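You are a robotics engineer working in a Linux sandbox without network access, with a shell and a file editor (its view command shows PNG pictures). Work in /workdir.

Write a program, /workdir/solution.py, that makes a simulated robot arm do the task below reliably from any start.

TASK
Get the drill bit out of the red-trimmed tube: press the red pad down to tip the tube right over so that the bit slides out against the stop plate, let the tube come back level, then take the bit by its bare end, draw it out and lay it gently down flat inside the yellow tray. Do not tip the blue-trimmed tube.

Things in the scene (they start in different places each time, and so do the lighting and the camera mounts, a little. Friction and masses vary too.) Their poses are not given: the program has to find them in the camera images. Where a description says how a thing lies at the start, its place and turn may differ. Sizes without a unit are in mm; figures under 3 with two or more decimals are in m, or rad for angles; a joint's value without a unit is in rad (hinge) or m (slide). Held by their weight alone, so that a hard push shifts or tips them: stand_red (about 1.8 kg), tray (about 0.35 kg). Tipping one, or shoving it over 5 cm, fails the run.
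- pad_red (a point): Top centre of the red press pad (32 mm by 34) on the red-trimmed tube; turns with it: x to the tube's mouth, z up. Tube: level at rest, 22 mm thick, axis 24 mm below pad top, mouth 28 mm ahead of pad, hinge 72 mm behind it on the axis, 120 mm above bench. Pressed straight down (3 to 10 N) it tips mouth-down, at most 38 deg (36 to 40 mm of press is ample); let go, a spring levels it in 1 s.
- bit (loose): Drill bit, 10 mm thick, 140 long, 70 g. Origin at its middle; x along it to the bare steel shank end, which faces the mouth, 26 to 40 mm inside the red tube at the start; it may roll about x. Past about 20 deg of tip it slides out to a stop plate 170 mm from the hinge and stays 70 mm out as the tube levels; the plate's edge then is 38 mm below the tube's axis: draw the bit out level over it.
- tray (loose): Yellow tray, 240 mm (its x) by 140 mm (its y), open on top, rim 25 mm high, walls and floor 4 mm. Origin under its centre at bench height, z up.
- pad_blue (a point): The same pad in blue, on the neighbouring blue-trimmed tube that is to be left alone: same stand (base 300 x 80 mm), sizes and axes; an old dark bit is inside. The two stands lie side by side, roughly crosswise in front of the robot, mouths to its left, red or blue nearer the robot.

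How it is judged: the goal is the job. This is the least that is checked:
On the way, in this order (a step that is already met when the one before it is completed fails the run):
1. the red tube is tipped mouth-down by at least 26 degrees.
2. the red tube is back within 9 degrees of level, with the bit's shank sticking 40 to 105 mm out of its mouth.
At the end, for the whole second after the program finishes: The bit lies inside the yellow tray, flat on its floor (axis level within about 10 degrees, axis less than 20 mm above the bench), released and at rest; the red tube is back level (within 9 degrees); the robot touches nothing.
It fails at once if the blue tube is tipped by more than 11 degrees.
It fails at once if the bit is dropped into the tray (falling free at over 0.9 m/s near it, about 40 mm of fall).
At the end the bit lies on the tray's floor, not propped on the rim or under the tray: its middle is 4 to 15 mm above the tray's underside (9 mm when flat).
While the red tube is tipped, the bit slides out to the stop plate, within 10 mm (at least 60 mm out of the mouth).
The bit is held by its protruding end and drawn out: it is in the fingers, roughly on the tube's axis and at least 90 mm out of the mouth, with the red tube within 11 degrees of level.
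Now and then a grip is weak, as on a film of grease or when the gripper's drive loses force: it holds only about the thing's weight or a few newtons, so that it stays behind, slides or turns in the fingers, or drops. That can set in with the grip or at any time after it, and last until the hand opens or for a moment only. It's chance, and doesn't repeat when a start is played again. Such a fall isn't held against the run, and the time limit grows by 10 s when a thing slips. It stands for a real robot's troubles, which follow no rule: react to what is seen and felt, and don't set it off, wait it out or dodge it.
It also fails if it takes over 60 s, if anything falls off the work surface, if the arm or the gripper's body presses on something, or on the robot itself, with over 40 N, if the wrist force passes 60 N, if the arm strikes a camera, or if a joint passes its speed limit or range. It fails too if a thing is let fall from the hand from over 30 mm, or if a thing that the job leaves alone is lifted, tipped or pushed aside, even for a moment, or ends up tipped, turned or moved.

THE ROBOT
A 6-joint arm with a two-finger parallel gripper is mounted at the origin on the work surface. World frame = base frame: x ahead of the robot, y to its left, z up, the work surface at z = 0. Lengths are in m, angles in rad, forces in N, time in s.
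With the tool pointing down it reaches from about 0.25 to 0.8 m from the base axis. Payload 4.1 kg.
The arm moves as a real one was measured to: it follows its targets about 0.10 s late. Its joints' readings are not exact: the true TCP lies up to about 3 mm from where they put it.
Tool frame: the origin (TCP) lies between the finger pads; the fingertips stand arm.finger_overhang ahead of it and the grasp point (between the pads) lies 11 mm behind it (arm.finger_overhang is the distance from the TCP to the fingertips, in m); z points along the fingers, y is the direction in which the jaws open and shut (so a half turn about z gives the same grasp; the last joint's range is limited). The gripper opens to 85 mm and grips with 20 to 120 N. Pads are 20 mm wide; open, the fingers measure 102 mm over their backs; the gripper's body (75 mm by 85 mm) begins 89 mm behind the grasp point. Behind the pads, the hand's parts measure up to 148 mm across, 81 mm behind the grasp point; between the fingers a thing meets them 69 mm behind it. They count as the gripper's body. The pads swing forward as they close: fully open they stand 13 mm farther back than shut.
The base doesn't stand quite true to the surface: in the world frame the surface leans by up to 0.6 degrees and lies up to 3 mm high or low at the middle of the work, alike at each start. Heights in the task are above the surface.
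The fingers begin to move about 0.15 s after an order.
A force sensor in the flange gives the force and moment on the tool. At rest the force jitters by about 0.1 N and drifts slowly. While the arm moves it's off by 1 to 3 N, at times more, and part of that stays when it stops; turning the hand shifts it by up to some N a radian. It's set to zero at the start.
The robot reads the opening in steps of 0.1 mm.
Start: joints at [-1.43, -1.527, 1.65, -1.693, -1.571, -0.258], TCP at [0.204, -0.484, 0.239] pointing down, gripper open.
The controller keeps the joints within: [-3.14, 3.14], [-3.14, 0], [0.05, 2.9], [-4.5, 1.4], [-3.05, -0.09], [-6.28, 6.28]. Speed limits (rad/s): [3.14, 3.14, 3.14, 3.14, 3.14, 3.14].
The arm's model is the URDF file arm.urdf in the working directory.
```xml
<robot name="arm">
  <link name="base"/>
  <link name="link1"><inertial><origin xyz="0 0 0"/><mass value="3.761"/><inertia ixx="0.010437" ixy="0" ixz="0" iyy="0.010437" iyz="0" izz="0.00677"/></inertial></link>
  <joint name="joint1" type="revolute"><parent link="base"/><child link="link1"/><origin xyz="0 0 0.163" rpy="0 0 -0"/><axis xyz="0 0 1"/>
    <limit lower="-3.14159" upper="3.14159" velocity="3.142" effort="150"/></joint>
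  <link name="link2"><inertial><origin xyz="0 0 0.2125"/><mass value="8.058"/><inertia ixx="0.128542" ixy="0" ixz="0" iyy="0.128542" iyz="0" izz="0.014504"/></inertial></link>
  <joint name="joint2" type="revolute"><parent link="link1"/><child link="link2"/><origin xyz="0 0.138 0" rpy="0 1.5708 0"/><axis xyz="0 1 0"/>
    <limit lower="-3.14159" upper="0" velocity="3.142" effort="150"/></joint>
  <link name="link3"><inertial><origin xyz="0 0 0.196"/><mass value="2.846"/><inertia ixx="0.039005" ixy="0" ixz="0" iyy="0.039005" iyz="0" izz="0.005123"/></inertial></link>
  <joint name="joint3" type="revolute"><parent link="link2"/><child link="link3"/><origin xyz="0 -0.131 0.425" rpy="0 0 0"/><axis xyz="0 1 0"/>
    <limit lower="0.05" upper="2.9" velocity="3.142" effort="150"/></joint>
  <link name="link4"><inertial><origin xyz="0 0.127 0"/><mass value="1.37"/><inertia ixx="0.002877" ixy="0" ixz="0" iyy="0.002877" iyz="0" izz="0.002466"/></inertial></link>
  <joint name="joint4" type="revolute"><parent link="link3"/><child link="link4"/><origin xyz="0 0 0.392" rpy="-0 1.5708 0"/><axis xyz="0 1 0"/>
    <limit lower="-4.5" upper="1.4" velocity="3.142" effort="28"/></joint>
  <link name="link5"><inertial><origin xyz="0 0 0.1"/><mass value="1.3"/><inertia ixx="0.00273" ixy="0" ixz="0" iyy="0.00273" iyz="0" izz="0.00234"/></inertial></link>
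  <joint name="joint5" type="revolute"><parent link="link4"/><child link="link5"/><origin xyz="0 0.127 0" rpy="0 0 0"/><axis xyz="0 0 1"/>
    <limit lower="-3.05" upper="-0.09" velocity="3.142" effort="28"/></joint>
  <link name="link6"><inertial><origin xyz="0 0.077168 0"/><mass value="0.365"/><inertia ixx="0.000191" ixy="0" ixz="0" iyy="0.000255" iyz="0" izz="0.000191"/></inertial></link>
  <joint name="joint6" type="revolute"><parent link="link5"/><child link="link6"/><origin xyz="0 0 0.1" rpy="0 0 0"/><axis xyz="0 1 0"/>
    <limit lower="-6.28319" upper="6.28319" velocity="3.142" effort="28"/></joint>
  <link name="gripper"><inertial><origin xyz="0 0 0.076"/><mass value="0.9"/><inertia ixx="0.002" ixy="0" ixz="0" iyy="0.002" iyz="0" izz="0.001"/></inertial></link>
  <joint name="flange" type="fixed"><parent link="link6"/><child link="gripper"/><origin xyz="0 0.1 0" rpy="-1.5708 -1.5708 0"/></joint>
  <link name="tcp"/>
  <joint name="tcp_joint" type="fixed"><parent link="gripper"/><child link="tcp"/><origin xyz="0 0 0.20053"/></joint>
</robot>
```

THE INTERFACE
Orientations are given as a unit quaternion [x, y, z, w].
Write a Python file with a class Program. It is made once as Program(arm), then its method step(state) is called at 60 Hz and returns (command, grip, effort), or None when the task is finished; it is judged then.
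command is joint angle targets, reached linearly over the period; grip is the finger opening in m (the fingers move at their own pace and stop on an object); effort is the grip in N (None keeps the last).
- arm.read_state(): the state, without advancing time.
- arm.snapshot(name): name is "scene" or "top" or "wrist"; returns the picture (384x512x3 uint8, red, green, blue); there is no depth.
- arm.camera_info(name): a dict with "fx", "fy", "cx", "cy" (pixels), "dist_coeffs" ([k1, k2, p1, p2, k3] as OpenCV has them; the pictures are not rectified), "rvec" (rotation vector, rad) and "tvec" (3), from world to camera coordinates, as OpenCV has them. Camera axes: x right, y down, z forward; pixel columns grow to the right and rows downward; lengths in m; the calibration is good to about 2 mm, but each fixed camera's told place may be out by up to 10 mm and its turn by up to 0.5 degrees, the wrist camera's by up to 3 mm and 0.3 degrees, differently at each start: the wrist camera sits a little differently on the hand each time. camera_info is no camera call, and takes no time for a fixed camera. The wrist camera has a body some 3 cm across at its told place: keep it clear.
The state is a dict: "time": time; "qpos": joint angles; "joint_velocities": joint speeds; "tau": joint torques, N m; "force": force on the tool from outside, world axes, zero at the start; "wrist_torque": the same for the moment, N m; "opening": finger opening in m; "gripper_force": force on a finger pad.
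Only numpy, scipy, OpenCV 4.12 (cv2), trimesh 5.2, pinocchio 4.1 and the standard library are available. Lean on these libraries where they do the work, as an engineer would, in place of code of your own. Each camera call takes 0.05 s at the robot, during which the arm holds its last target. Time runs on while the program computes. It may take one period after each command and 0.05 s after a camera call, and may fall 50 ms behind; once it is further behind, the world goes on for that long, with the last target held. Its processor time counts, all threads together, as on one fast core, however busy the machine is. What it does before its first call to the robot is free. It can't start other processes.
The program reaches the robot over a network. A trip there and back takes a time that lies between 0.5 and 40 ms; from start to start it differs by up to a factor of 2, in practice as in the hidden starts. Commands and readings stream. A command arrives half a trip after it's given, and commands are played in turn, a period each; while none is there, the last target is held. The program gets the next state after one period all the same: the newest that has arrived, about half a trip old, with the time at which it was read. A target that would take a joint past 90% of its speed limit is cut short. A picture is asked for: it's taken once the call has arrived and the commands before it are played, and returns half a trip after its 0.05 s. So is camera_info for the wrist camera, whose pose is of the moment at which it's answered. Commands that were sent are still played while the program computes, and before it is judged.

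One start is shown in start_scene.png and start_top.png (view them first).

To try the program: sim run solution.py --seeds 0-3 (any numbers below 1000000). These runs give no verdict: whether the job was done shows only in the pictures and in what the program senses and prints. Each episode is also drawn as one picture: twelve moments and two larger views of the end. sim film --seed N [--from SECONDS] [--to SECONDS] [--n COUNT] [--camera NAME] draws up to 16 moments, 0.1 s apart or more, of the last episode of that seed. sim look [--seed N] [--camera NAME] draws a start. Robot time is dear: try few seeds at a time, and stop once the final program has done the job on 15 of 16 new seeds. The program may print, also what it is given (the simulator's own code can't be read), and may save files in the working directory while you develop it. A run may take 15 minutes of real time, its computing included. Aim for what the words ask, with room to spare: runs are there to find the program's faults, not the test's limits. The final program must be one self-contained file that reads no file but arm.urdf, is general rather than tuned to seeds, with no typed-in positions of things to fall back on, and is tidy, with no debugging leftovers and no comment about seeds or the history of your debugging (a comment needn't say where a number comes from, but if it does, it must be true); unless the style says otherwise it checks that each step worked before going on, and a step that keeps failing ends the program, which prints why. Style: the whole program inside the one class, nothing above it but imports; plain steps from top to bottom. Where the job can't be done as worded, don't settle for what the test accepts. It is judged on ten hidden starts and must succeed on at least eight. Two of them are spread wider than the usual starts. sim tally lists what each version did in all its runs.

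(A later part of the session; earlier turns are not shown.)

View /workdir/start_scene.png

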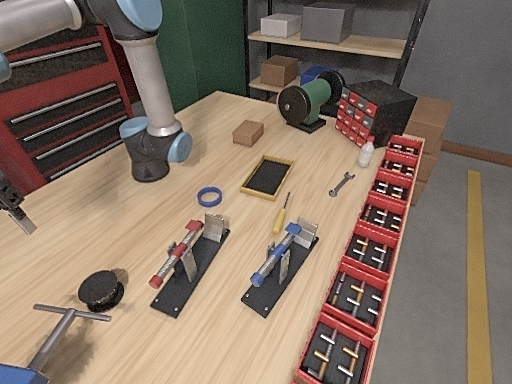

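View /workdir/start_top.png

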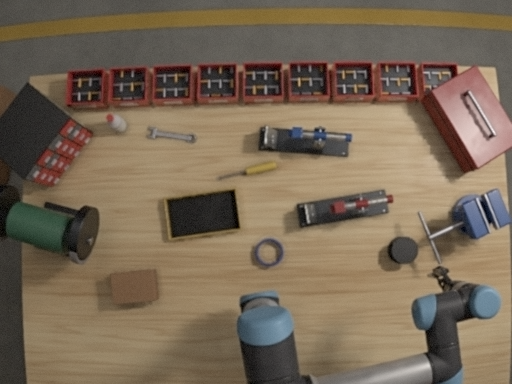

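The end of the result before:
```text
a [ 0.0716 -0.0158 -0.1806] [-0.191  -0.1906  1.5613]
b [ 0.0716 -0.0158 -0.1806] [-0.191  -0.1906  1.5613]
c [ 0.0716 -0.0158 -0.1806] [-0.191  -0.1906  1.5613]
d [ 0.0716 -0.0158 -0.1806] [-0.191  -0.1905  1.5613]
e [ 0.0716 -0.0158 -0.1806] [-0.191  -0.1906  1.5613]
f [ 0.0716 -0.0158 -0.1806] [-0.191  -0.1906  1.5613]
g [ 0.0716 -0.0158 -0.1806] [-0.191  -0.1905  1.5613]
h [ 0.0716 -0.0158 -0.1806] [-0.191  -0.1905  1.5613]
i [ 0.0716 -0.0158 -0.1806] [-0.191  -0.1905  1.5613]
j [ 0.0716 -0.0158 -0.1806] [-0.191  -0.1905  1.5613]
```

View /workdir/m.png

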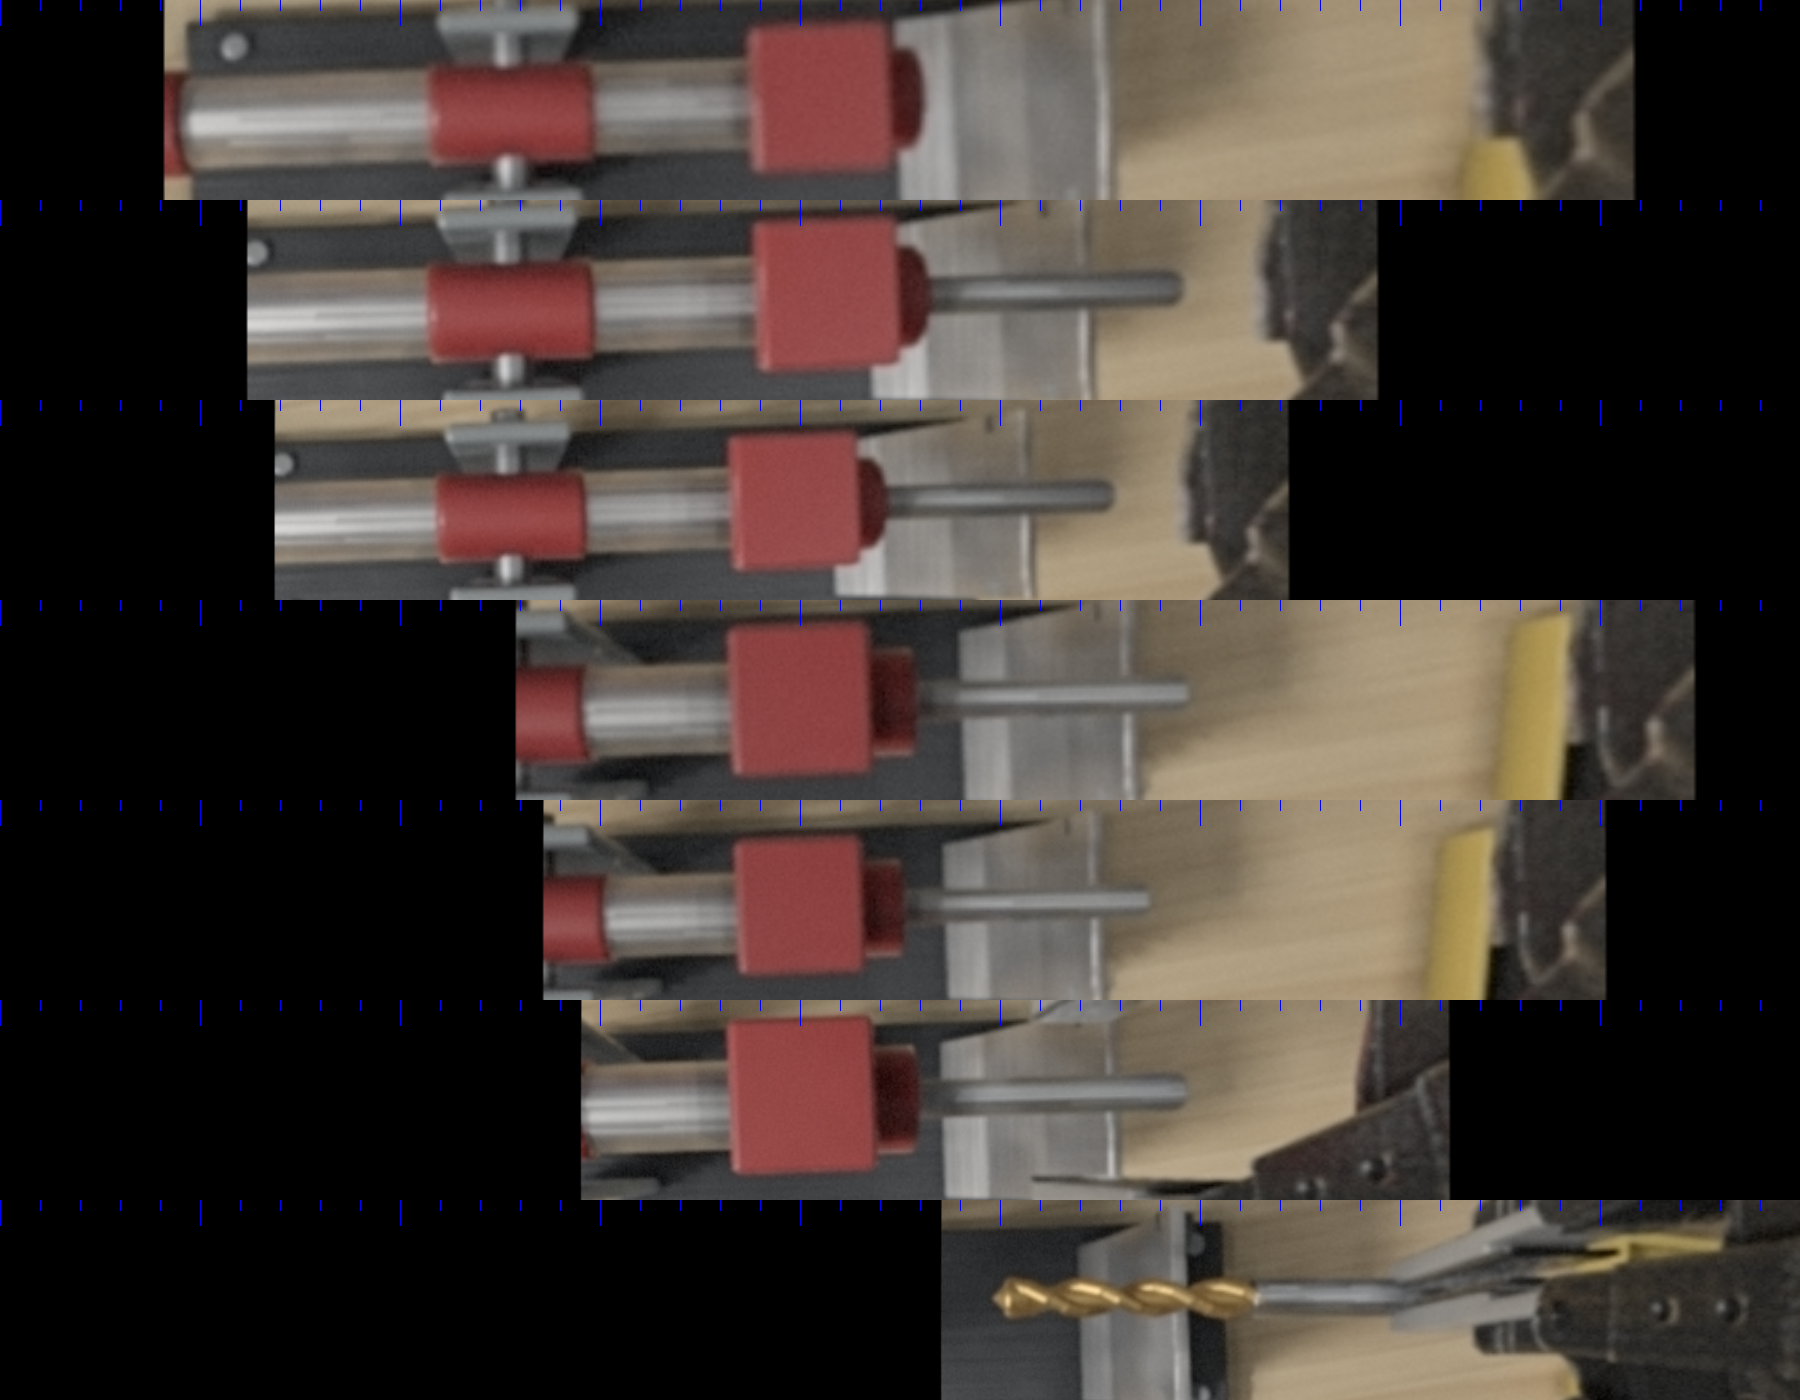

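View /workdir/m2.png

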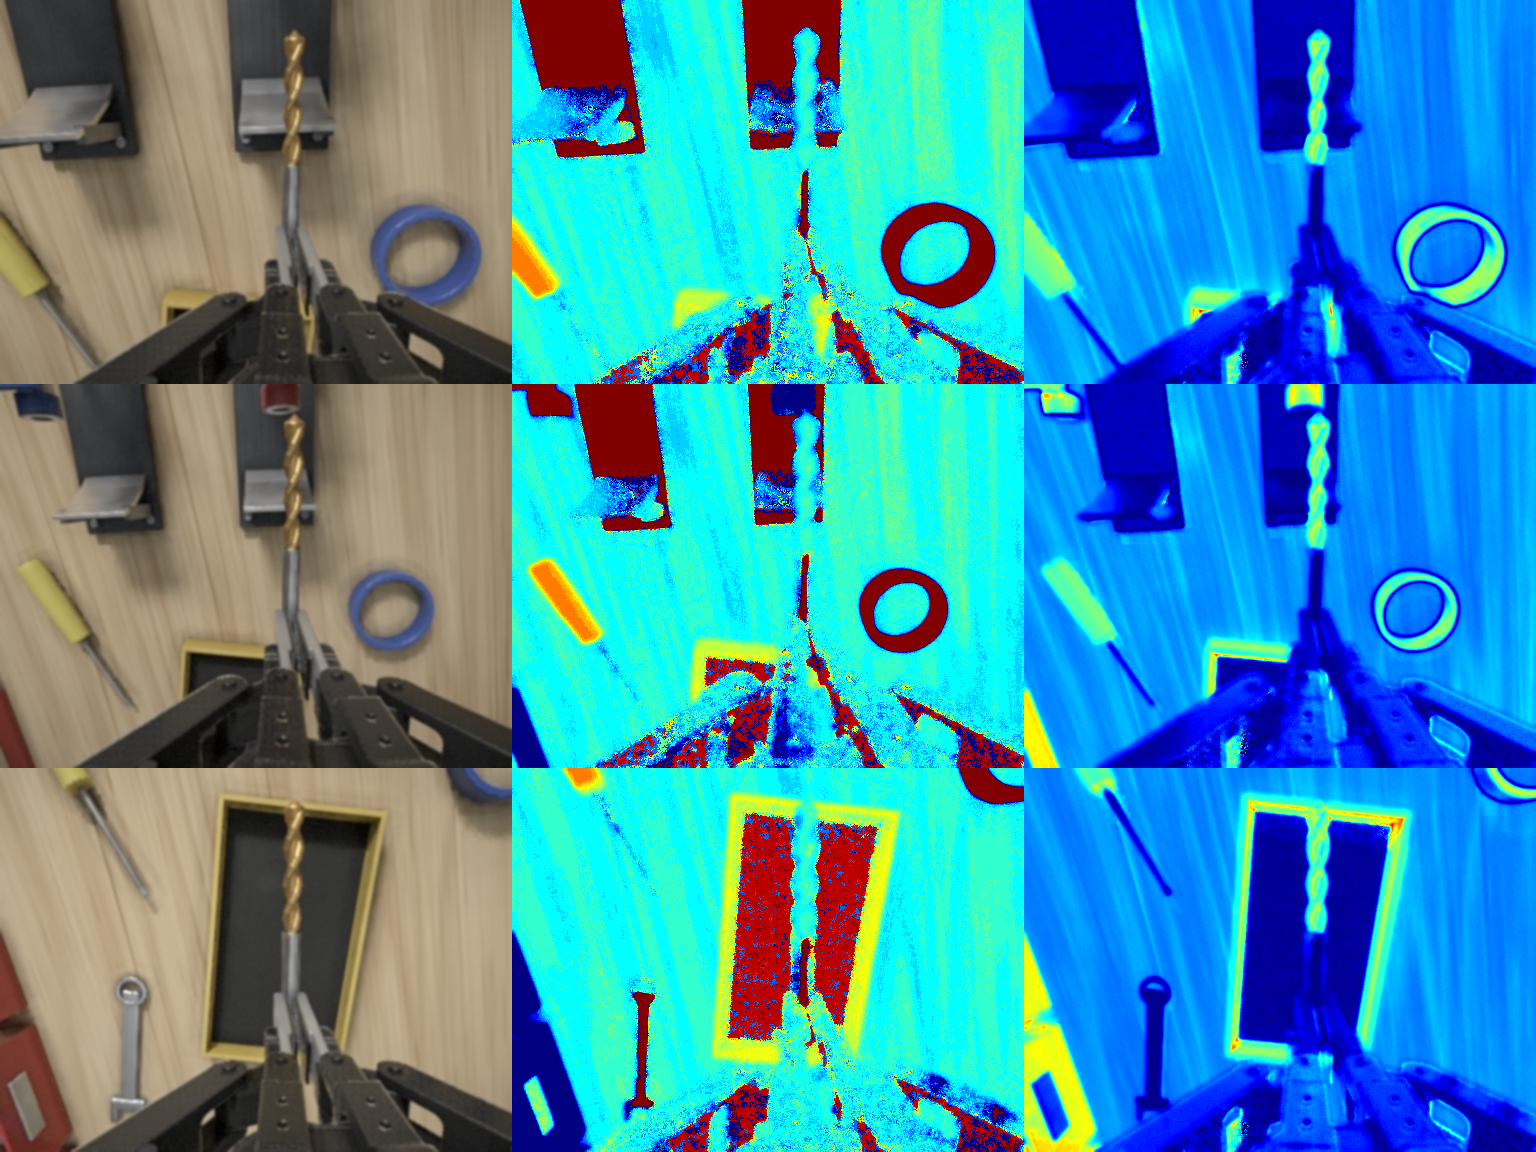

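```bash
cd /workdir; cat > solution.py <<'E'
"""Tip the drill bit out of the red tube, draw it out and lay it in the yellow tray."""
from collections import deque
from types import SimpleNamespace

import cv2
import numpy as np
import pinocchio as pin


class Program:
    """The job is a generator that yields once per control period; see job().

    A hand pose is (x, y, z, yaw, lean). Yaw is the heading of the tool's x axis, the side
    that carries the camera and that a held bit points to; lean raises that axis.
    Lengths are in m, angles in rad, forces in N.
    """

    RATE = 60
    UP = np.array([0.0, 0.0, 1.0])
    TRIES = 3

    # The tube. Distances along it run from the pad's centre towards the tail.
    PAD_HEIGHT = 0.144
    PAD_ABOVE_AXIS = 0.024
    MOUTH = -0.028
    HINGE = 0.072
    CAP = 0.162
    PRESS_DEPTH = 0.040

    # The bit and the tray.
    BIT_LENGTH = 0.140
    BIT_RADIUS = 0.005
    FLUTES = 0.065
    TRAY_INSIDE = np.array([0.232, 0.132])
    TRAY_FLOOR = 0.004

    # The hand.
    OPEN = 0.085
    AJAR = 0.030
    EFFORT = 50.0
    LIGHT_EFFORT = 20.0
    REACH = 0.095           # from the grip to the bit's point: the pads are on the bare shank
    CARRY_HEIGHT = 0.190    # a bit that swings down still clears the stop plates

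    def __init__(self, arm):
        self.arm = arm
        self.model = pin.buildModelFromUrdf("arm.urdf")
        self.data = self.model.createData()
        self.tcp_id = self.model.getFrameId("tcp")
        self.state = self.joints = self.pose = self.bench_colour = None
        self.grip, self.effort = self.OPEN, self.EFFORT
        self.forces = deque(maxlen=10)
        self.steps = self.job()

    def step(self, state):
        self.state = state
        self.forces.append(np.array(state["force"]))
        try:
            next(self.steps)
        except StopIteration:
            return None
        except RuntimeError as reason:
            print(f"Stopped: {reason}")
            return None
        return self.joints, self.grip, self.effort

    # ------------------------------------------------------------------ the job

    def job(self):
        self.joints = np.array(self.state["qpos"])
        start = self.forward(self.joints)
        self.pose = np.r_[start.translation, np.arctan2(*start.rotation[1::-1, 0]), 0.0]

        # 1. Find the red tube and the tray from above, then look at the tube closely.
        top = self.picture("top")
        rough, tray = self.find_tube(top), self.find_tray(top)
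        tube = yield from self.inspect_tube(rough)
        tray.centre[:2] += tube.pad[:2] - rough.pad[:2]    # takes out the top camera's offset

        # 2. Tip the bit out to the stop plate, take it by its bare end and draw it out.
        sticks_out = 0.0
        for _ in range(self.TRIES + 1):
            if sticks_out < 0.060:
                yield from self.tip_tube(tube)
                sticks_out = yield from self.measure_shank(tube)
            if sticks_out < 0.060:
                print("The bit has not slid out to the stop plate.")
            elif (yield from self.draw_bit(tube, sticks_out)):
                break
            else:
                print("The grip did not hold the bit in the tube.")
                sticks_out = yield from self.measure_shank(tube)
        else:
            raise RuntimeError("the bit could not be got out of the tube")

        # 3. Lay it in the tray and check; if it was lost on the way, pick it up again.
        for tries_left in range(self.TRIES, -1, -1):
            if (yield from self.carry(tray)):
                yield from self.lay_down(tray)
            bit = yield from self.find_loose_bit(tube, tray)
            if self.lies_in(bit, tray):
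                print("Done: the bit lies in the tray.")
                return
            if tries_left:
                print("The bit is not in the tray: picking it up.")
                yield from self.pick_up(bit)
        raise RuntimeError("the bit could not be laid in the tray")

    def inspect_tube(self, rough):
        """Locate the tube by its three red parts, with the wrist camera over it."""
        yield from self.move(rough.pad + 0.045 * self.heading(rough.yaw) + 0.11 * self.UP, rough.yaw)
        view = yield from self.look()
        self.bench_colour = self.median_colour(view)
        blobs = self.blobs(self.redness(view.image) > 0.5, 100)
        parts = []
        for along, drop in ((0.0, 0.0), (self.HINGE, self.PAD_ABOVE_AXIS), (self.CAP, self.PAD_ABOVE_AXIS)):
            expected = rough.pad + along * self.heading(rough.yaw) - drop * self.UP
            seen = [self.on_level(view, blob, expected[2]).mean(0) for blob in blobs]
            nearest = min(seen, key=lambda point: np.linalg.norm(point - expected), default=None)
            if nearest is None or np.linalg.norm(nearest - expected) > 0.04:
                raise RuntimeError("the wrist camera does not see the red tube")
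            parts.append(nearest)
        pad, hinge, cap = parts
        yaw = np.arctan2(*(cap - pad)[1::-1])
        pad[:2] += self.heading(yaw)[:2] * ((hinge - pad) @ self.heading(yaw) - self.HINGE)
        return SimpleNamespace(pad=pad, yaw=yaw, tailward=self.heading(yaw))

    def tip_tube(self, tube):
        """Press the pad down with the shut fingers, let it rise, and feel that it is level."""
        self.grip = 0.0
        yield from self.move(tube.pad + (self.arm.finger_overhang + 0.03) * self.UP, tube.yaw)
        yield from self.move(tube.pad + (self.arm.finger_overhang + 0.01) * self.UP)
        level = yield from self.touch_pad(0.022)
        yield from self.move(level - self.PRESS_DEPTH * self.UP, speed=0.03, stop=self.pushed(20.0))
        yield from self.wait(0.7)
        if level[2] - self.tcp()[2] < 0.8 * self.PRESS_DEPTH:
            yield from self.move(level + 0.03 * self.UP, speed=0.03)
            raise RuntimeError("the tube jams before it is tipped right over")
        yield from self.move(level + 0.004 * self.UP, speed=0.03)
        yield from self.wait(0.3)
        again = yield from self.touch_pad(0.012)
        tube.pad[2] = again[2] - self.arm.finger_overhang
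        yield from self.move(again + 0.02 * self.UP)

    def touch_pad(self, depth):
        """Feel down for the pad; returns the TCP's place at the touch."""
        yield from self.wait(0.2)
        pushed = self.pushed(3.0)
        if not (yield from self.creep(depth, 0.015, lambda: self.state["gripper_force"] > 0.3 or pushed())):
            raise RuntimeError("the pad is not where it should be with the tube level")
        return np.r_[self.pose[:2], self.tcp()[2]]

    def measure_shank(self, tube):
        """How far the bit sticks out of the mouth."""
        self.grip = 0.06
        yield from self.move(tube.pad - 0.075 * tube.tailward + 0.03 * self.UP, tube.yaw)
        view = yield from self.look()
        mouth = tube.pad + self.MOUTH * tube.tailward - self.PAD_ABOVE_AXIS * self.UP
        return self.shank_length(view, mouth, tube.yaw + np.pi)

    def draw_bit(self, tube, sticks_out):
        """Grip the shank and draw the bit out level. False if it is left in the tube."""
        grip_out = sticks_out - (self.BIT_LENGTH - self.REACH)
        at = tube.pad + (self.MOUTH - grip_out) * tube.tailward - self.PAD_ABOVE_AXIS * self.UP
        self.grip = self.AJAR
        yield from self.move(at + 0.025 * self.UP)
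        if (yield from self.move(at, speed=0.06, stop=self.pushed(10.0))):
            raise RuntimeError("the fingers meet something on the way to the shank")
        yield from self.close()

        # Draw part of the way and see whether the bit has come along.
        inside = self.BIT_LENGTH - sticks_out
        if self.firm():
            yield from self.move(at - 0.45 * inside * tube.tailward, speed=0.05, stop=lambda: not self.firm())
            flutes = self.flutes_in_hand((yield from self.look(0.15)))
            lag = flutes[0] - (self.REACH - self.FLUTES) if flutes else np.inf
            if self.firm() and lag < 0.010:
                clear = at - (inside + 0.015) * tube.tailward
                if (yield from self.move(clear, speed=0.06, stop=self.pushed(15.0))):
                    raise RuntimeError("the bit jams in the tube")
                if self.holding():
                    return True
                # The bit is either still in the tube or has fallen.
                return (yield from self.measure_shank(tube)) < 0.040
            if self.holding() and flutes:
                yield from self.move(at - max(lag, 0.0) * tube.tailward, speed=0.05, stop=self.pushed(10.0))
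        self.grip = self.AJAR
        yield from self.wait(0.4)
        return False

    def carry(self, tray):
        """Bring the bit over the tray, lengthwise. False if it is lost on the way."""
        yaw = self.wrap(min(tray.yaw, tray.yaw + np.pi, key=lambda a: abs(self.wrap(a) - self.pose[3])))
        over = tray.centre - (self.REACH - self.BIT_LENGTH / 2) * self.heading(yaw)
        if self.holding():
            yield from self.move(np.r_[self.pose[:2], self.CARRY_HEIGHT], speed=0.12)
        if self.holding():
            yield from self.move(np.r_[over[:2], self.CARRY_HEIGHT - 0.02], yaw, speed=0.18)
        return self.holding()

    def lay_down(self, tray):
        """Lower the bit to the tray's floor, watching how it lies in the fingers, and let go."""
        floor = tray.centre[2] + self.TRAY_FLOOR + self.arm.finger_overhang
        for height in (0.13, 0.06, 0.012):
            yield from self.move(np.r_[self.pose[:2], floor + height], speed=0.12, stop=self.pushed(6.0))
            held = yield from self.bit_in_hand()
            if held is None:
                return
            if held.droop > 0.3:
                print("The bit has turned in the fingers: laying it down point first.")
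                yield from self.lay_point_first(tray, held)
                break
            middle = self.pose[:3] + (held.reach - self.BIT_LENGTH / 2) * self.heading(self.pose[3])
            if np.linalg.norm((tray.centre - middle)[:2]) > 0.015:
                yield from self.move(self.pose[:3] + (tray.centre - middle) * [1, 1, 0], speed=0.1)
        yield from self.wait(0.2)
        if not (yield from self.creep(self.pose[2] - floor + 0.012, 0.010, self.pushed(5.0))):
            raise RuntimeError("the tray's floor is not felt")
        yield from self.move(np.r_[self.pose[:2], self.tcp()[2] + 0.0005])
        yield from self.squeeze_to(0.014, 0.6)
        self.grip = self.AJAR
        yield from self.wait(0.3)

    def lay_point_first(self, tray, held):
        """Stand the point of a drooping bit on the tray's floor and swing the bit level about it."""
        ahead = self.heading(self.pose[3])
        point = tray.centre + self.BIT_LENGTH / 2 * ahead + (self.TRAY_FLOOR + self.BIT_RADIUS) * self.UP

        def grip_at(slope):
            return point + held.reach * (np.sin(slope) * self.UP - np.cos(slope) * ahead)

        # Lean the hand if the bit is steep, so that it does not meet the floor end on.
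        lean = np.clip(held.droop - 0.6, 0.0, 0.7)
        if lean > 0:
            yield from self.move(np.r_[self.pose[:2], point[2] + held.reach + 0.03], lean=lean)
            held = yield from self.bit_in_hand()
            if held is None:
                return
        slope = np.clip(held.droop - lean, 0.1, np.pi / 2)
        yield from self.move(grip_at(slope) + 0.02 * self.UP, lean=lean, speed=0.1, stop=self.pushed(6.0))
        self.effort = self.LIGHT_EFFORT
        yield from self.wait(0.2)
        yield from self.creep(0.025, 0.02, self.pushed(3.0))
        miss = self.pose[:3] - grip_at(slope)
        yaw = self.pose[3]

        def arc(u):
            press = 0.006 * np.sin(np.pi * u) - 0.012 * u
            return np.r_[grip_at(slope * (1 - u)) + miss * (1 - u) - press * self.UP, yaw, lean * (1 - u)]

        if (yield from self.follow(arc, 1.0 + slope, self.pushed(25.0))):
            raise RuntimeError("the bit will not swing level")

    def find_loose_bit(self, tube, tray):
        """Look for the bit, in the tray and along the way there, and wait until it lies still."""
        self.grip = self.AJAR
        yield from self.move(np.r_[self.pose[:2], 0.24])
        self.grip = self.OPEN
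        plate = tube.pad - 0.12 * tube.tailward
        midway = (plate + tray.centre) / 2
        places = sorted([tray.centre, midway, plate], key=lambda p: np.linalg.norm((p - self.pose[:3])[:2]))
        for place in places:
            yaw = self.pose[3] if place is tray.centre else tube.yaw
            yield from self.move(np.r_[(place - 0.05 * self.heading(yaw))[:2], 0.26], yaw)
            view, flutes = yield from self.look_until_still(place)
            if place is tray.centre:
                seen = self.find_tray(view, tray)
                tray.centre, tray.yaw = seen.centre, seen.yaw
            if flutes is not None:
                bit = self.bit_from(view, self.on_level(view, flutes, tray.centre[2] + 0.009))
                if self.lies_in(bit, tray):
                    return bit
                return (yield from self.triangulate(bit))
        raise RuntimeError("the bit is nowhere to be seen")

    def look_until_still(self, near):
        """A picture, and the flutes' ends in it, once these have stopped moving."""
        view = yield from self.look()
        flutes = self.find_flutes(view, near)
        for _ in range(16):
            if flutes is None:
                break
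            before = flutes.mean(0)
            view = yield from self.look(0.4)
            flutes = self.find_flutes(view, near)
            if flutes is not None and np.linalg.norm(flutes.mean(0) - before) < 0.7:
                break
        return view, flutes

    def triangulate(self, bit):
        """The bit's pose in space from a picture on either side of it: it may lean on something."""
        yaw = self.wrap(np.arctan2(*bit.axis[1::-1]))
        flutes_at = bit.point - self.FLUTES / 2 * bit.axis
        rays, projections = [], []
        for side in (-0.03, 0.06):
            at = flutes_at - 0.09 * self.heading(yaw) + side * self.heading(yaw + np.pi / 2)
            yield from self.move(np.r_[at[:2], 0.19], yaw)
            view = yield from self.look()
            flutes = self.find_flutes(view, flutes_at)
            if flutes is None:
                raise RuntimeError("the bit is hidden from the wrist camera")
            rays.append(self.undistort(view, flutes[np.argsort(flutes[:, 1])]).T)
            projections.append(np.c_[view.rotation, -view.rotation @ view.place])
        ends = cv2.triangulatePoints(*projections, *rays)
        return self.bit_from(view, (ends[:3] / ends[3]).T)

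    def pick_up(self, bit):
        """Take the fallen bit by its shank."""
        yaw = self.wrap(np.arctan2(*bit.axis[1::-1]))
        at = bit.point - self.REACH * bit.axis
        self.grip = self.AJAR
        yield from self.move(np.r_[at[:2], self.pose[2]], yaw)
        blocked = yield from self.move(at + 0.025 * self.UP, speed=0.12, stop=self.pushed(8.0))
        if blocked:
            yield from self.move(self.pose[:3] + 0.02 * self.UP)
            raise RuntimeError("the fallen bit cannot be reached")
        yield from self.wait(0.2)
        if (yield from self.creep(0.028, 0.015, self.pushed(4.0))):
            yield from self.move(np.r_[self.pose[:2], self.tcp()[2] + 0.002])
        yield from self.close()

    def lies_in(self, bit, tray):
        """Both ends are within the tray's walls and down at its floor."""
        ends = np.array([bit.point, bit.point - self.BIT_LENGTH * bit.axis]) - tray.centre
        across = ends @ np.c_[self.heading(tray.yaw), self.heading(tray.yaw + np.pi / 2)]
        return bool(np.all(np.abs(across) < self.TRAY_INSIDE / 2 + 0.003) and np.all(ends[:, 2] < 0.022))

    # ------------------------------------------------------------------ the hand

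    def close(self):
        self.effort = self.EFFORT
        self.grip = 0.018
        yield from self.wait(0.1)
        yield from self.squeeze_to(0.0, 0.4)
        yield from self.wait(0.4)

    def squeeze_to(self, opening, seconds):
        for self.grip in np.linspace(min(self.state["opening"], 0.018), opening, int(seconds * self.RATE)):
            yield

    def holding(self):
        return self.grip == 0.0 and 0.0015 < self.state["opening"] < 0.014

    def firm(self):
        return self.holding() and self.state["gripper_force"] > 0.4 * self.effort

    def bit_in_hand(self):
        """The held bit's reach from the grip to its point and its droop in the fingers, or None."""
        view = yield from self.look(0.15)
        if not self.holding():
            return None
        flutes = self.flutes_in_hand(view)
        if flutes is None:    # hidden behind the fingers
            return SimpleNamespace(reach=self.REACH, droop=np.pi / 2)
        eye_x, _, eye_z = view.tool.actInv(view.place)
        reach, droop = np.meshgrid(np.arange(0.05, 0.14, 0.002), np.arange(-0.1, 2.3, 0.02))
        misfit = ((reach - self.REACH) / 0.02) ** 2
        for seen, along, side in zip(flutes, (reach - self.FLUTES, reach), (-1, 1)):
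            x = along * np.cos(droop) + side * 0.5 * self.BIT_RADIUS * np.sin(droop)
            apparent = eye_x + (x - eye_x) * eye_z / (eye_z - along * np.sin(droop))
            misfit += ((np.clip(apparent, 0.012, 0.115) - seen) / 0.002) ** 2
        best = np.argmin(misfit)
        return SimpleNamespace(reach=reach.flat[best], droop=droop.flat[best])

    # ------------------------------------------------------------------ motion

    def forward(self, joints):
        pin.framesForwardKinematics(self.model, self.data, np.asarray(joints))
        return self.data.oMf[self.tcp_id].copy()

    def tcp(self):
        return self.forward(self.state["qpos"]).translation

    def command(self, pose):
        """Make a hand pose the target, by Newton steps from the last joint targets."""
        goal = pin.SE3(pin.rpy.rpyToMatrix(np.pi, -pose[4], pose[3]), pose[:3])
        joints = self.joints
        for _ in range(8):
            error = pin.log6(self.forward(joints).actInv(goal)).vector
            if np.abs(error).max() < 1e-6:
                self.joints, self.pose = joints, pose
                return
            jacobian = pin.computeFrameJacobian(self.model, self.data, joints, self.tcp_id)
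            joints = joints + np.linalg.solve(jacobian, error)
        raise RuntimeError(f"the place {np.round(pose[:3], 3)} is out of reach")

    def follow(self, path, seconds, stop=None):
        """Run smoothly along path(0..1). True if stop() cut it short."""
        for t in np.linspace(0, 1, int(seconds * self.RATE) + 1)[1:]:
            if stop and stop():
                self.command(np.r_[self.tcp(), self.pose[3:]])
                return True
            self.command(path(t ** 3 * (10 - 15 * t + 6 * t * t)))
            yield
        return False

    def move(self, place, yaw=None, lean=0.0, speed=0.25, stop=None):
        """Move in a straight line at the given mean speed. True if stop() cut it short."""
        start = self.pose
        change = np.r_[place, start[3] if yaw is None else yaw, lean] - start
        distance = np.linalg.norm(change[:3])
        seconds = max(0.15, distance / speed, np.sqrt(3.0 * distance), np.linalg.norm(change[3:]) / 1.0)
        return (yield from self.follow(lambda u: start + u * change, seconds, stop))

    def creep(self, depth, speed, stop):
        """Go down at a steady speed until stop(). False if that never comes."""
        start = self.pose
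        for down in np.minimum(np.arange(0, depth + 0.15 * speed, speed / self.RATE), depth):
            if stop():
                return True
            self.command(start - [0, 0, down, 0, 0])
            yield
        return False

    def wait(self, seconds):
        for _ in range(round(seconds * self.RATE)):
            yield

    def pushed(self, limit):
        """A test for the force having changed by more than the limit from what it is now."""
        rest = np.mean(self.forces, 0)
        return lambda: np.linalg.norm(np.mean(list(self.forces)[-3:], 0) - rest) > limit

    @staticmethod
    def heading(yaw):
        return np.array([np.cos(yaw), np.sin(yaw), 0.0])

    @staticmethod
    def wrap(yaw):
        """The same heading within half a turn of the robot's right, which suits the last joint."""
        return (yaw + 1.5 * np.pi) % (2 * np.pi) - 1.5 * np.pi

    # ------------------------------------------------------------------ cameras

    def picture(self, name):
        image, info = self.arm.snapshot(name), self.arm.camera_info(name)
        rotation = cv2.Rodrigues(np.array(info["rvec"], float))[0]
        return SimpleNamespace(
            image=cv2.GaussianBlur(image.astype(np.float32), (0, 0), 0.8) + 1.0,
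            matrix=np.array([[info["fx"], 0, info["cx"]], [0, info["fy"], info["cy"]], [0, 0, 1]]),
            distortion=np.array(info["dist_coeffs"], float),
            rotation=rotation, place=-rotation.T @ np.array(info["tvec"]),
            tool=self.forward(self.arm.read_state()["qpos"]))

    def look(self, settle=0.25):
        yield from self.wait(settle)
        return self.picture("wrist")

    @staticmethod
    def undistort(view, pixels):
        return cv2.undistortPoints(np.float64(pixels)[:, None], view.matrix, view.distortion)[:, 0]

    def on_level(self, view, pixels, height):
        """The world points at the given height that the pixels show."""
        rays = np.c_[self.undistort(view, pixels), np.ones(len(pixels))] @ view.rotation
        return view.place + rays * (height - view.place[2]) / rays[:, 2:]

    @staticmethod
    def plan(view, image, corner, column_step, row_step, size):
        """Resample an image on a flat grid in the world; size is (columns, rows)."""
        grid_to_ray = view.rotation @ np.c_[column_step, row_step, corner - view.place]
        maps = cv2.initUndistortRectifyMap(view.matrix, view.distortion, np.linalg.inv(grid_to_ray),
                                           np.eye(3), size, cv2.CV_32FC1)
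        return cv2.remap(image, *maps, cv2.INTER_LINEAR)

    @staticmethod
    def blobs(mask, least):
        """The pixels (column, row) of each connected region of at least the given area."""
        count, labels, stats, _ = cv2.connectedComponentsWithStats(mask.astype(np.uint8))
        return [np.argwhere(labels == i)[:, ::-1] for i in range(1, count) if stats[i, cv2.CC_STAT_AREA] >= least]

    # ------------------------------------------------------------------ colours

    @staticmethod
    def median_colour(view):
        """The colour of the wooden bench, which fills most of the warm part of any picture."""
        pixels = view.image[::4, ::4].reshape(-1, 3)
        warm = pixels[pixels[:, 0] > 1.15 * pixels[:, 2]]
        return np.median(warm[warm[:, 1] > np.percentile(warm[:, 1], 40)], 0)

    @staticmethod
    def redness(image):
        red, green, blue = cv2.split(image)
        return np.clip(((red - np.maximum(green, blue)) / (red + green + blue + 30) - 0.11) / 0.12, 0, 1)

    def gold(self, view):
        """The flutes are much less blue than the bench, and redder than the yellow things."""
        red, green, blue = cv2.split(np.log(view.image / self.bench_colour))
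        warmth, yellow = red - green, green - blue
        mask = (yellow > 0.17) & (warmth > 0.17 * yellow) & (warmth < 0.12 + 0.5 * yellow) & (red > -0.9)
        return cv2.morphologyEx(mask.astype(np.uint8), cv2.MORPH_CLOSE, np.ones((5, 5), np.uint8))

    # ------------------------------------------------------------------ finding things

    def match(self, view, feature, centre, half_size, cell, boxes, yaws):
        """Best (score, place, yaw) of a pattern of boxes in a feature image, on a level patch.

        A box is (x, y, length, width, weight) in the pattern's frame; its weight multiplies
        the feature's mean over it.
        """
        corner = centre - np.r_[half_size, 0.0]
        size = tuple(int(2 * half / cell) for half in half_size)
        plan = self.plan(view, feature, corner, [cell, 0, 0], [0, cell, 0], size)
        radius = int(max(np.hypot(abs(x) + l / 2, abs(y) + w / 2) for x, y, l, w, _ in boxes) / cell) + 1
        along, across = np.meshgrid(*2 * [np.arange(-radius, radius + 1) * cell])
        pattern = np.zeros(along.shape, np.float32)
        for x, y, length, width, weight in boxes:
            box = (np.abs(along - x) <= length / 2) & (np.abs(across - y) <= width / 2)
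            pattern += weight * box / box.sum()
        results = []
        for yaw in yaws:
            turn = cv2.getRotationMatrix2D((radius, radius), -np.degrees(yaw), 1.0)
            kernel = cv2.warpAffine(pattern, turn, pattern.shape)
            _, score, _, at = cv2.minMaxLoc(cv2.filter2D(plan, -1, kernel, borderType=cv2.BORDER_CONSTANT))
            results.append((score, corner + cell * np.r_[at, 0], yaw))
        return max(results, key=lambda result: result[0])

    def find_tube(self, view):
        """Pad, hinge sleeve and tail cap: three red marks in a row with nothing red around."""
        boxes = [(-0.003, 0, 0.038, 0.030, 0.35), (self.HINGE, 0, 0.040, 0.022, 0.35),
                 (self.CAP, 0, 0.018, 0.022, 0.3), (0.035, 0, 0.024, 0.022, -0.5), (0.122, 0, 0.046, 0.022, -0.5),
                 (self.HINGE, 0.035, 0.22, 0.02, -0.5), (self.HINGE, -0.035, 0.22, 0.02, -0.5)]
        height = self.PAD_HEIGHT - self.PAD_ABOVE_AXIS / 2
        score, pad, yaw = self.match(view, self.redness(view.image), np.array([0.55, -0.1, height]), (0.35, 0.5),
                                     0.003, boxes, np.radians(np.arange(-144, -35, 3)))
        if score < 0.4:
            raise RuntimeError("the red tube is not seen")
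        return SimpleNamespace(pad=np.r_[pad[:2], self.PAD_HEIGHT], yaw=yaw, score=score)

    def find_tray(self, view, near=None):
        """A dark floor of the tray's size in a yellow rim, anywhere or close to a known pose."""
        red, green, blue = cv2.split(np.log(view.image / self.median_colour(view)))
        dark = np.clip((-red - 0.4) / 0.3, 0, 1)
        yellow = np.clip((green - blue) / 0.3, 0, 1) * (1 - dark)
        boxes = [(0, 0, *self.TRAY_INSIDE, 3.0), (0, 0, *(self.TRAY_INSIDE + 0.03), -2.75)]
        if near is None:
            area = np.array([0.5, 0.05, 0.012]), (0.4, 0.6), 0.004, boxes, np.radians(np.arange(0, 180, 3))
        else:
            area = (np.r_[near.centre[:2], self.TRAY_FLOOR], (0.18, 0.18), 0.002, boxes,
                    near.yaw + np.radians(np.arange(-10, 11)))
        score, centre, yaw = self.match(view, dark - yellow, *area)
        if score < 0.75:
            raise RuntimeError("the tray is not seen")
        return SimpleNamespace(centre=np.r_[centre[:2], 0.0], yaw=yaw, score=score)

    def rod_contrast(self, view, start, yaw, length):
        """For each mm along a level line, how much a rod on it stands out from what is beside it."""
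        across = self.heading(yaw + np.pi / 2)
        strip = self.plan(view, np.log(view.image), start - 0.008 * across, 0.001 * across,
                          0.001 * self.heading(yaw), (17, int(1000 * length)))
        ends = np.linspace(strip[:, :2].mean(1), strip[:, -2:].mean(1), 17, axis=1)
        return np.linalg.norm(strip - ends, axis=2)[:, 3:-3].mean(1)

    def shank_length(self, view, mouth, yaw):
        contrast = self.rod_contrast(view, mouth, yaw, 0.11)
        return 0.001 * np.argmax(np.cumsum(np.minimum(contrast, 0.24) - 0.12))

    def flutes_in_hand(self, view):
        """Where the flutes appear to begin and end along the tool's x axis, or None."""
        x_axis, y_axis, _ = view.tool.rotation.T
        corner = view.tool.translation + 0.012 * x_axis - 0.016 * y_axis
        strip = self.plan(view, self.gold(view), corner, 0.001 * x_axis, 0.001 * y_axis, (104, 27))
        blob = max(self.blobs(strip, 20), key=len, default=None)
        return None if blob is None else (0.012 + 0.001 * blob[:, 0].min(), 0.012 + 0.001 * blob[:, 0].max())

    def find_flutes(self, view, near):
        """The two end pixels of the flute-sized gold streak nearest to a place, or None."""
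        found = []
        for blob in self.blobs(self.gold(view), 60):
            mean, axes = cv2.PCACompute(np.float64(blob), None)
            along = (blob - mean) @ axes[0]
            ends = mean + np.outer([along.min(), along.max()], axes[0])
            world = self.on_level(view, ends, 0.01)
            length = np.linalg.norm(world[1] - world[0])
            width = length * len(blob) / np.ptp(along) ** 2
            if 0.035 < length < 0.10 and 0.005 < width < 0.016:
                found.append((np.linalg.norm((world.mean(0) - near)[:2]), ends))
        return min(found, key=lambda item: item[0])[1] if found else None

    def bit_from(self, view, ends):
        """The bit's point and axis from its flutes' ends: the shank goes on from one of them."""
        def shank_beyond(end, other):
            return np.median(self.rod_contrast(view, end, np.arctan2(*(end - other)[1::-1]), 0.05)[5:])

        neck, point = ends if shank_beyond(*ends) > shank_beyond(*ends[::-1]) else ends[::-1]
        axis = (point - neck) / np.linalg.norm(point - neck)
        return SimpleNamespace(point=(neck + point + self.FLUTES * axis) / 2, axis=axis)
E
cat > devtail.py <<'E'

import pickle, time, os, inspect
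Base = Program
class Program(Base):
    FAULT = None
    def __init__(s, arm):
        s.views=[]; s.log=[]; s.phase=''; s.t0=0
        super().__init__(arm)
        for n in ('find_tube','find_tray','shank_length','flutes_in_hand','bit_from','find_flutes'):
            setattr(s,n,s.wrapf(n,getattr(s,n)))
        for n in ('inspect_tube','tip_tube','touch_pad','draw_bit','close','carry','lay_down','lay_point_first','bit_in_hand','find_loose_bit','pick_up','triangulate'):
            setattr(s,n,s.wrapg(n,getattr(s,n)))
    def fmt(s,r):
        if isinstance(r,SimpleNamespace): return ' '.join(f'{k}={s.fmt(v)}' for k,v in vars(r).items() if k!='tailward')
        if r is None or isinstance(r,bool): return str(r)
        return str(np.round(np.array(r,float),4).tolist())
    def wrapf(s,n,f):
        def g(*a,**k):
            r=f(*a,**k)
            if n!='find_flutes' or r is None: print(f"{s.state['time']:.1f} {n} {s.fmt(r)}")
            return r
        return g
    def wrapg(s,n,f):
        def g(*a,**k):
            old=s.phase; s.phase=n; s.t0=s.state['time']; F=np.mean(s.forces,0)
            r=yield from f(*a,**k)
            s.phase=old
            x=f"open={s.state['opening']:.4f} gf={s.state['gripper_force']:.0f} dF={np.round(np.mean(s.forces,0)-F,1)}" if n in('close','carry','draw_bit') else f"z={s.tcp()[2]:.4f}" if n=='lay_down' else ''
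            if r is not None or x: print(f"{s.state['time']:.1f} {n} {s.fmt(r)} {x}")
            return r
        return g
    def picture(s,name):
        v=super().picture(name); d=dict(vars(v)); d['tool']=v.tool.homogeneous; d['image']=v.image.round().clip(0,255).astype('u1'); d['phase']=s.phase; d['t']=s.state['time']; s.views.append(d); return v
    def step(s,st):
        r=super().step(st)
        s.log.append([st['time'],*s.tcp(),*st['force'],st['opening'],st['gripper_force'],s.grip])
        if r is None:
            fn=f'd/run{len(os.listdir("d")):03d}_{int(s.views[0]["image"].sum())%10000}.pkl'; print(fn)
            pickle.dump((s.views,np.array(s.log),s.bench_colour),open(fn,'wb'))
        elif s.FAULT: r=s.FAULT(r)
        return r
E
cat > off.py <<'E'
import numpy as np,cv2,pickle,glob,pinocchio as pin,time
from types import SimpleNamespace as NS
from solution import Program
np.set_printoptions(precision=4,suppress=True,linewidth=200,threshold=100000)
P=Program(NS(finger_overhang=.008))
def load(fn):
    V,L,b=pickle.load(open(fn,'rb'));P.bench_colour=b;o=[]
    for d in V:
        v=NS(**d);v.image=v.image.astype('f4');v.tool=pin.SE3(v.tool);o.append(v)
    return o,L
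def mosaic(I,n,fn='m.png'):
    I=list(I);I+=[I[0]*0]*(-len(I)%n);cv2.imwrite(fn,np.vstack([np.hstack(I[k:k+n]) for k in range(0,len(I),n)])[...,::-1])
E
cat > t3.py <<'E'
from off import *
D=pickle.load(open('d/p0.pkl','rb'));D1,L=pickle.load(open('d/p1.pkl','rb'))
def mk(im,c,T=np.eye(4)):
    P.arm=NS(snapshot=lambda n:im,camera_info=lambda n:c,read_state=lambda:{'qpos':np.zeros(6)});v=P.picture('x');v.tool=pin.SE3(T);return v
v=mk(*D['top']);t=time.time();print(P.find_tube(v),time.time()-t);print(P.find_tray(v),time.time()-t)
for i in range(1,9):
    v=mk(cv2.imread(f'pics/look_{i}.png')[...,::-1],D['top'][1]);print(P.find_tube(v),P.find_tray(v))
P.bench_colour=P.median_colour(mk(*D1['a']));print(P.bench_colour)
for k in 'hij':print(P.flutes_in_hand(mk(*D1[k])))
a=np.array([.165,.986,0]);m=np.array([.4363,-.1691,.1215])+a*.028
for k in 'ade':
    print(P.rod_contrast(mk(*D1[k]),m,np.arctan2(a[1],a[0])+.03,.11)[::3].round(2),P.shank_length(mk(*D1[k]),m,np.arctan2(a[1],a[0])+.03))
print(pin.rpy.rpyToMatrix(np.pi,-.3,0))
E
python t3.py
```

```text
namespace(pad=array([ 0.437, -0.171,  0.144]), yaw=np.float64(-1.7278759594743862), score=0.60710608959198) 0.15222692489624023
namespace(centre=array([0.552, 0.198, 0.   ]), yaw=np.float64(1.2566370614359172), score=1.1483765840530396) 0.3345332145690918
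namespace(pad=array([ 0.437, -0.171,  0.144]), yaw=np.float64(-1.7278759594743862), score=0.6044738292694092) namespace(centre=array([0.552, 0.198, 0.   ]), yaw=np.float64(1.2566370614359172), score=1.1468830108642578)
namespace(pad=array([ 0.896, -0.315,  0.144]), yaw=np.float64(-1.7278759594743862), score=0.4160616397857666) namespace(centre=array([0.632, 0.162, 0.   ]), yaw=np.float64(1.361356816555577), score=1.1847772598266602)
namespace(pad=array([ 0.563, -0.183,  0.144]), yaw=np.float64(-1.6755160819145565), score=0.7953128218650818) namespace(centre=array([0.488, 0.114, 0.   ]), yaw=np.float64(1.4660765716752369), score=1.0525342226028442)
namespace(pad=array([ 0.611, -0.168,  0.144]), yaw=np.float64(-1.5707963267948966), score=0.7197452187538147) namespace(centre=array([0.608, 0.21 , 0.   ]), yaw=np.float64(1.2566370614359172), score=1.0826972723007202)
namespace(pad=array([ 0.398, -0.102,  0.144]), yaw=np.float64(-1.6755160819145565), score=0.7930588126182556) namespace(centre=array([0.472, 0.222, 0.   ]), yaw=np.float64(1.7278759594743862), score=1.0552706718444824)
namespace(pad=array([ 0.674, -0.171,  0.144]), yaw=np.float64(-1.6231562043547265), score=0.5080423951148987) namespace(centre=array([0.524, 0.27 , 0.   ]), yaw=np.float64(1.6231562043547265), score=1.208509087562561)
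namespace(pad=array([ 0.401, -0.078,  0.144]), yaw=np.float64(-1.6231562043547265), score=0.44005218148231506) namespace(centre=array([0.56 , 0.374, 0.   ]), yaw=np.float64(1.6231562043547265), score=1.1371122598648071)
namespace(pad=array([ 0.542, -0.189,  0.144]), yaw=np.float64(-1.6755160819145565), score=0.7589886784553528) namespace(centre=array([0.56 , 0.322, 0.   ]), yaw=np.float64(1.361356816555577), score=1.1311489343643188)
[170.4912 153.0489 124.9959]
(np.float64(0.046), np.float64(0.108))
(np.float64(0.045), np.float64(0.108))
(np.float64(0.046), np.float64(0.108))
[0.04 0.42 0.01 0.01 0.02 0.07 0.05 0.04 0.03 0.05 0.05 0.05 0.06 0.04 0.01 0.02 0.06 0.05 0.04 0.03 0.03 0.03 0.02 0.03 0.03 0.04 0.05 0.03 0.02 0.02 0.02 0.01 0.01 0.01 0.01 0.01 0.01] 0.004
[0.18 0.41 0.91 0.8  0.59 0.41 0.31 0.29 0.24 0.28 0.3  0.31 0.3  0.26 0.41 0.22 0.28 0.28 0.3  0.36 0.41 0.47 0.44 0.05 0.05 0.02 0.02 0.02 0.01 0.09 0.22 0.12 0.06 0.06 0.05 0.04 0.27] 0.068
[0.12 0.24 0.27 0.39 0.27 0.25 0.27 0.27 0.22 0.22 0.22 0.2  0.2  0.2  0.2  0.2  0.22 0.24 0.18 0.35 0.31 0.3  0.28 0.14 0.03 0.03 0.02 0.03 0.03 0.03 0.03 0.02 0.05 0.03 0.02 0.02 0.02] 0.069
[[ 0.9553 -0.      0.2955]
 [ 0.     -1.     -0.    ]
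 [ 0.2955  0.     -0.9553]]
```

```bash
cd /workdir; cat > t4.py <<'E'
from off import *
D=pickle.load(open('d/p0.pkl','rb'))
def mk(im,c,T=np.eye(4)):
    P.arm=NS(snapshot=lambda n:im,camera_info=lambda n:c,read_state=lambda:{'qpos':np.zeros(6)});v=P.picture('x');v.tool=pin.SE3(T);return v
O=[]
for i in (1,2,3,6,7):
    v=mk(cv2.imread(f'pics/look_{i}.png')[...,::-1],D['top'][1]);b=P.median_colour(v);print(b)
    r,g,bl=cv2.split(np.log(v.image/b)); f=np.clip((r-g-np.maximum(g-bl,0)-.05)/.15,0,1)
    for x in (v.image,cv2.merge([P.redness(v.image)*255]*3),cv2.merge([f*255]*3)):
        O.append(cv2.resize(x[90:250,230:430].clip(0,255).astype('u1'),None,fx=2.2,fy=2.2))
mosaic(O,3)
E
python t4.py
```

View /workdir/m.png

```text
[156.5128 135.4107 107.567 ]
[166.653  145.9267 110.7348]
[160.6795 138.137  106.8774]
[168.614  143.1648 113.6773]
[156.9112 130.4964 102.6566]
```

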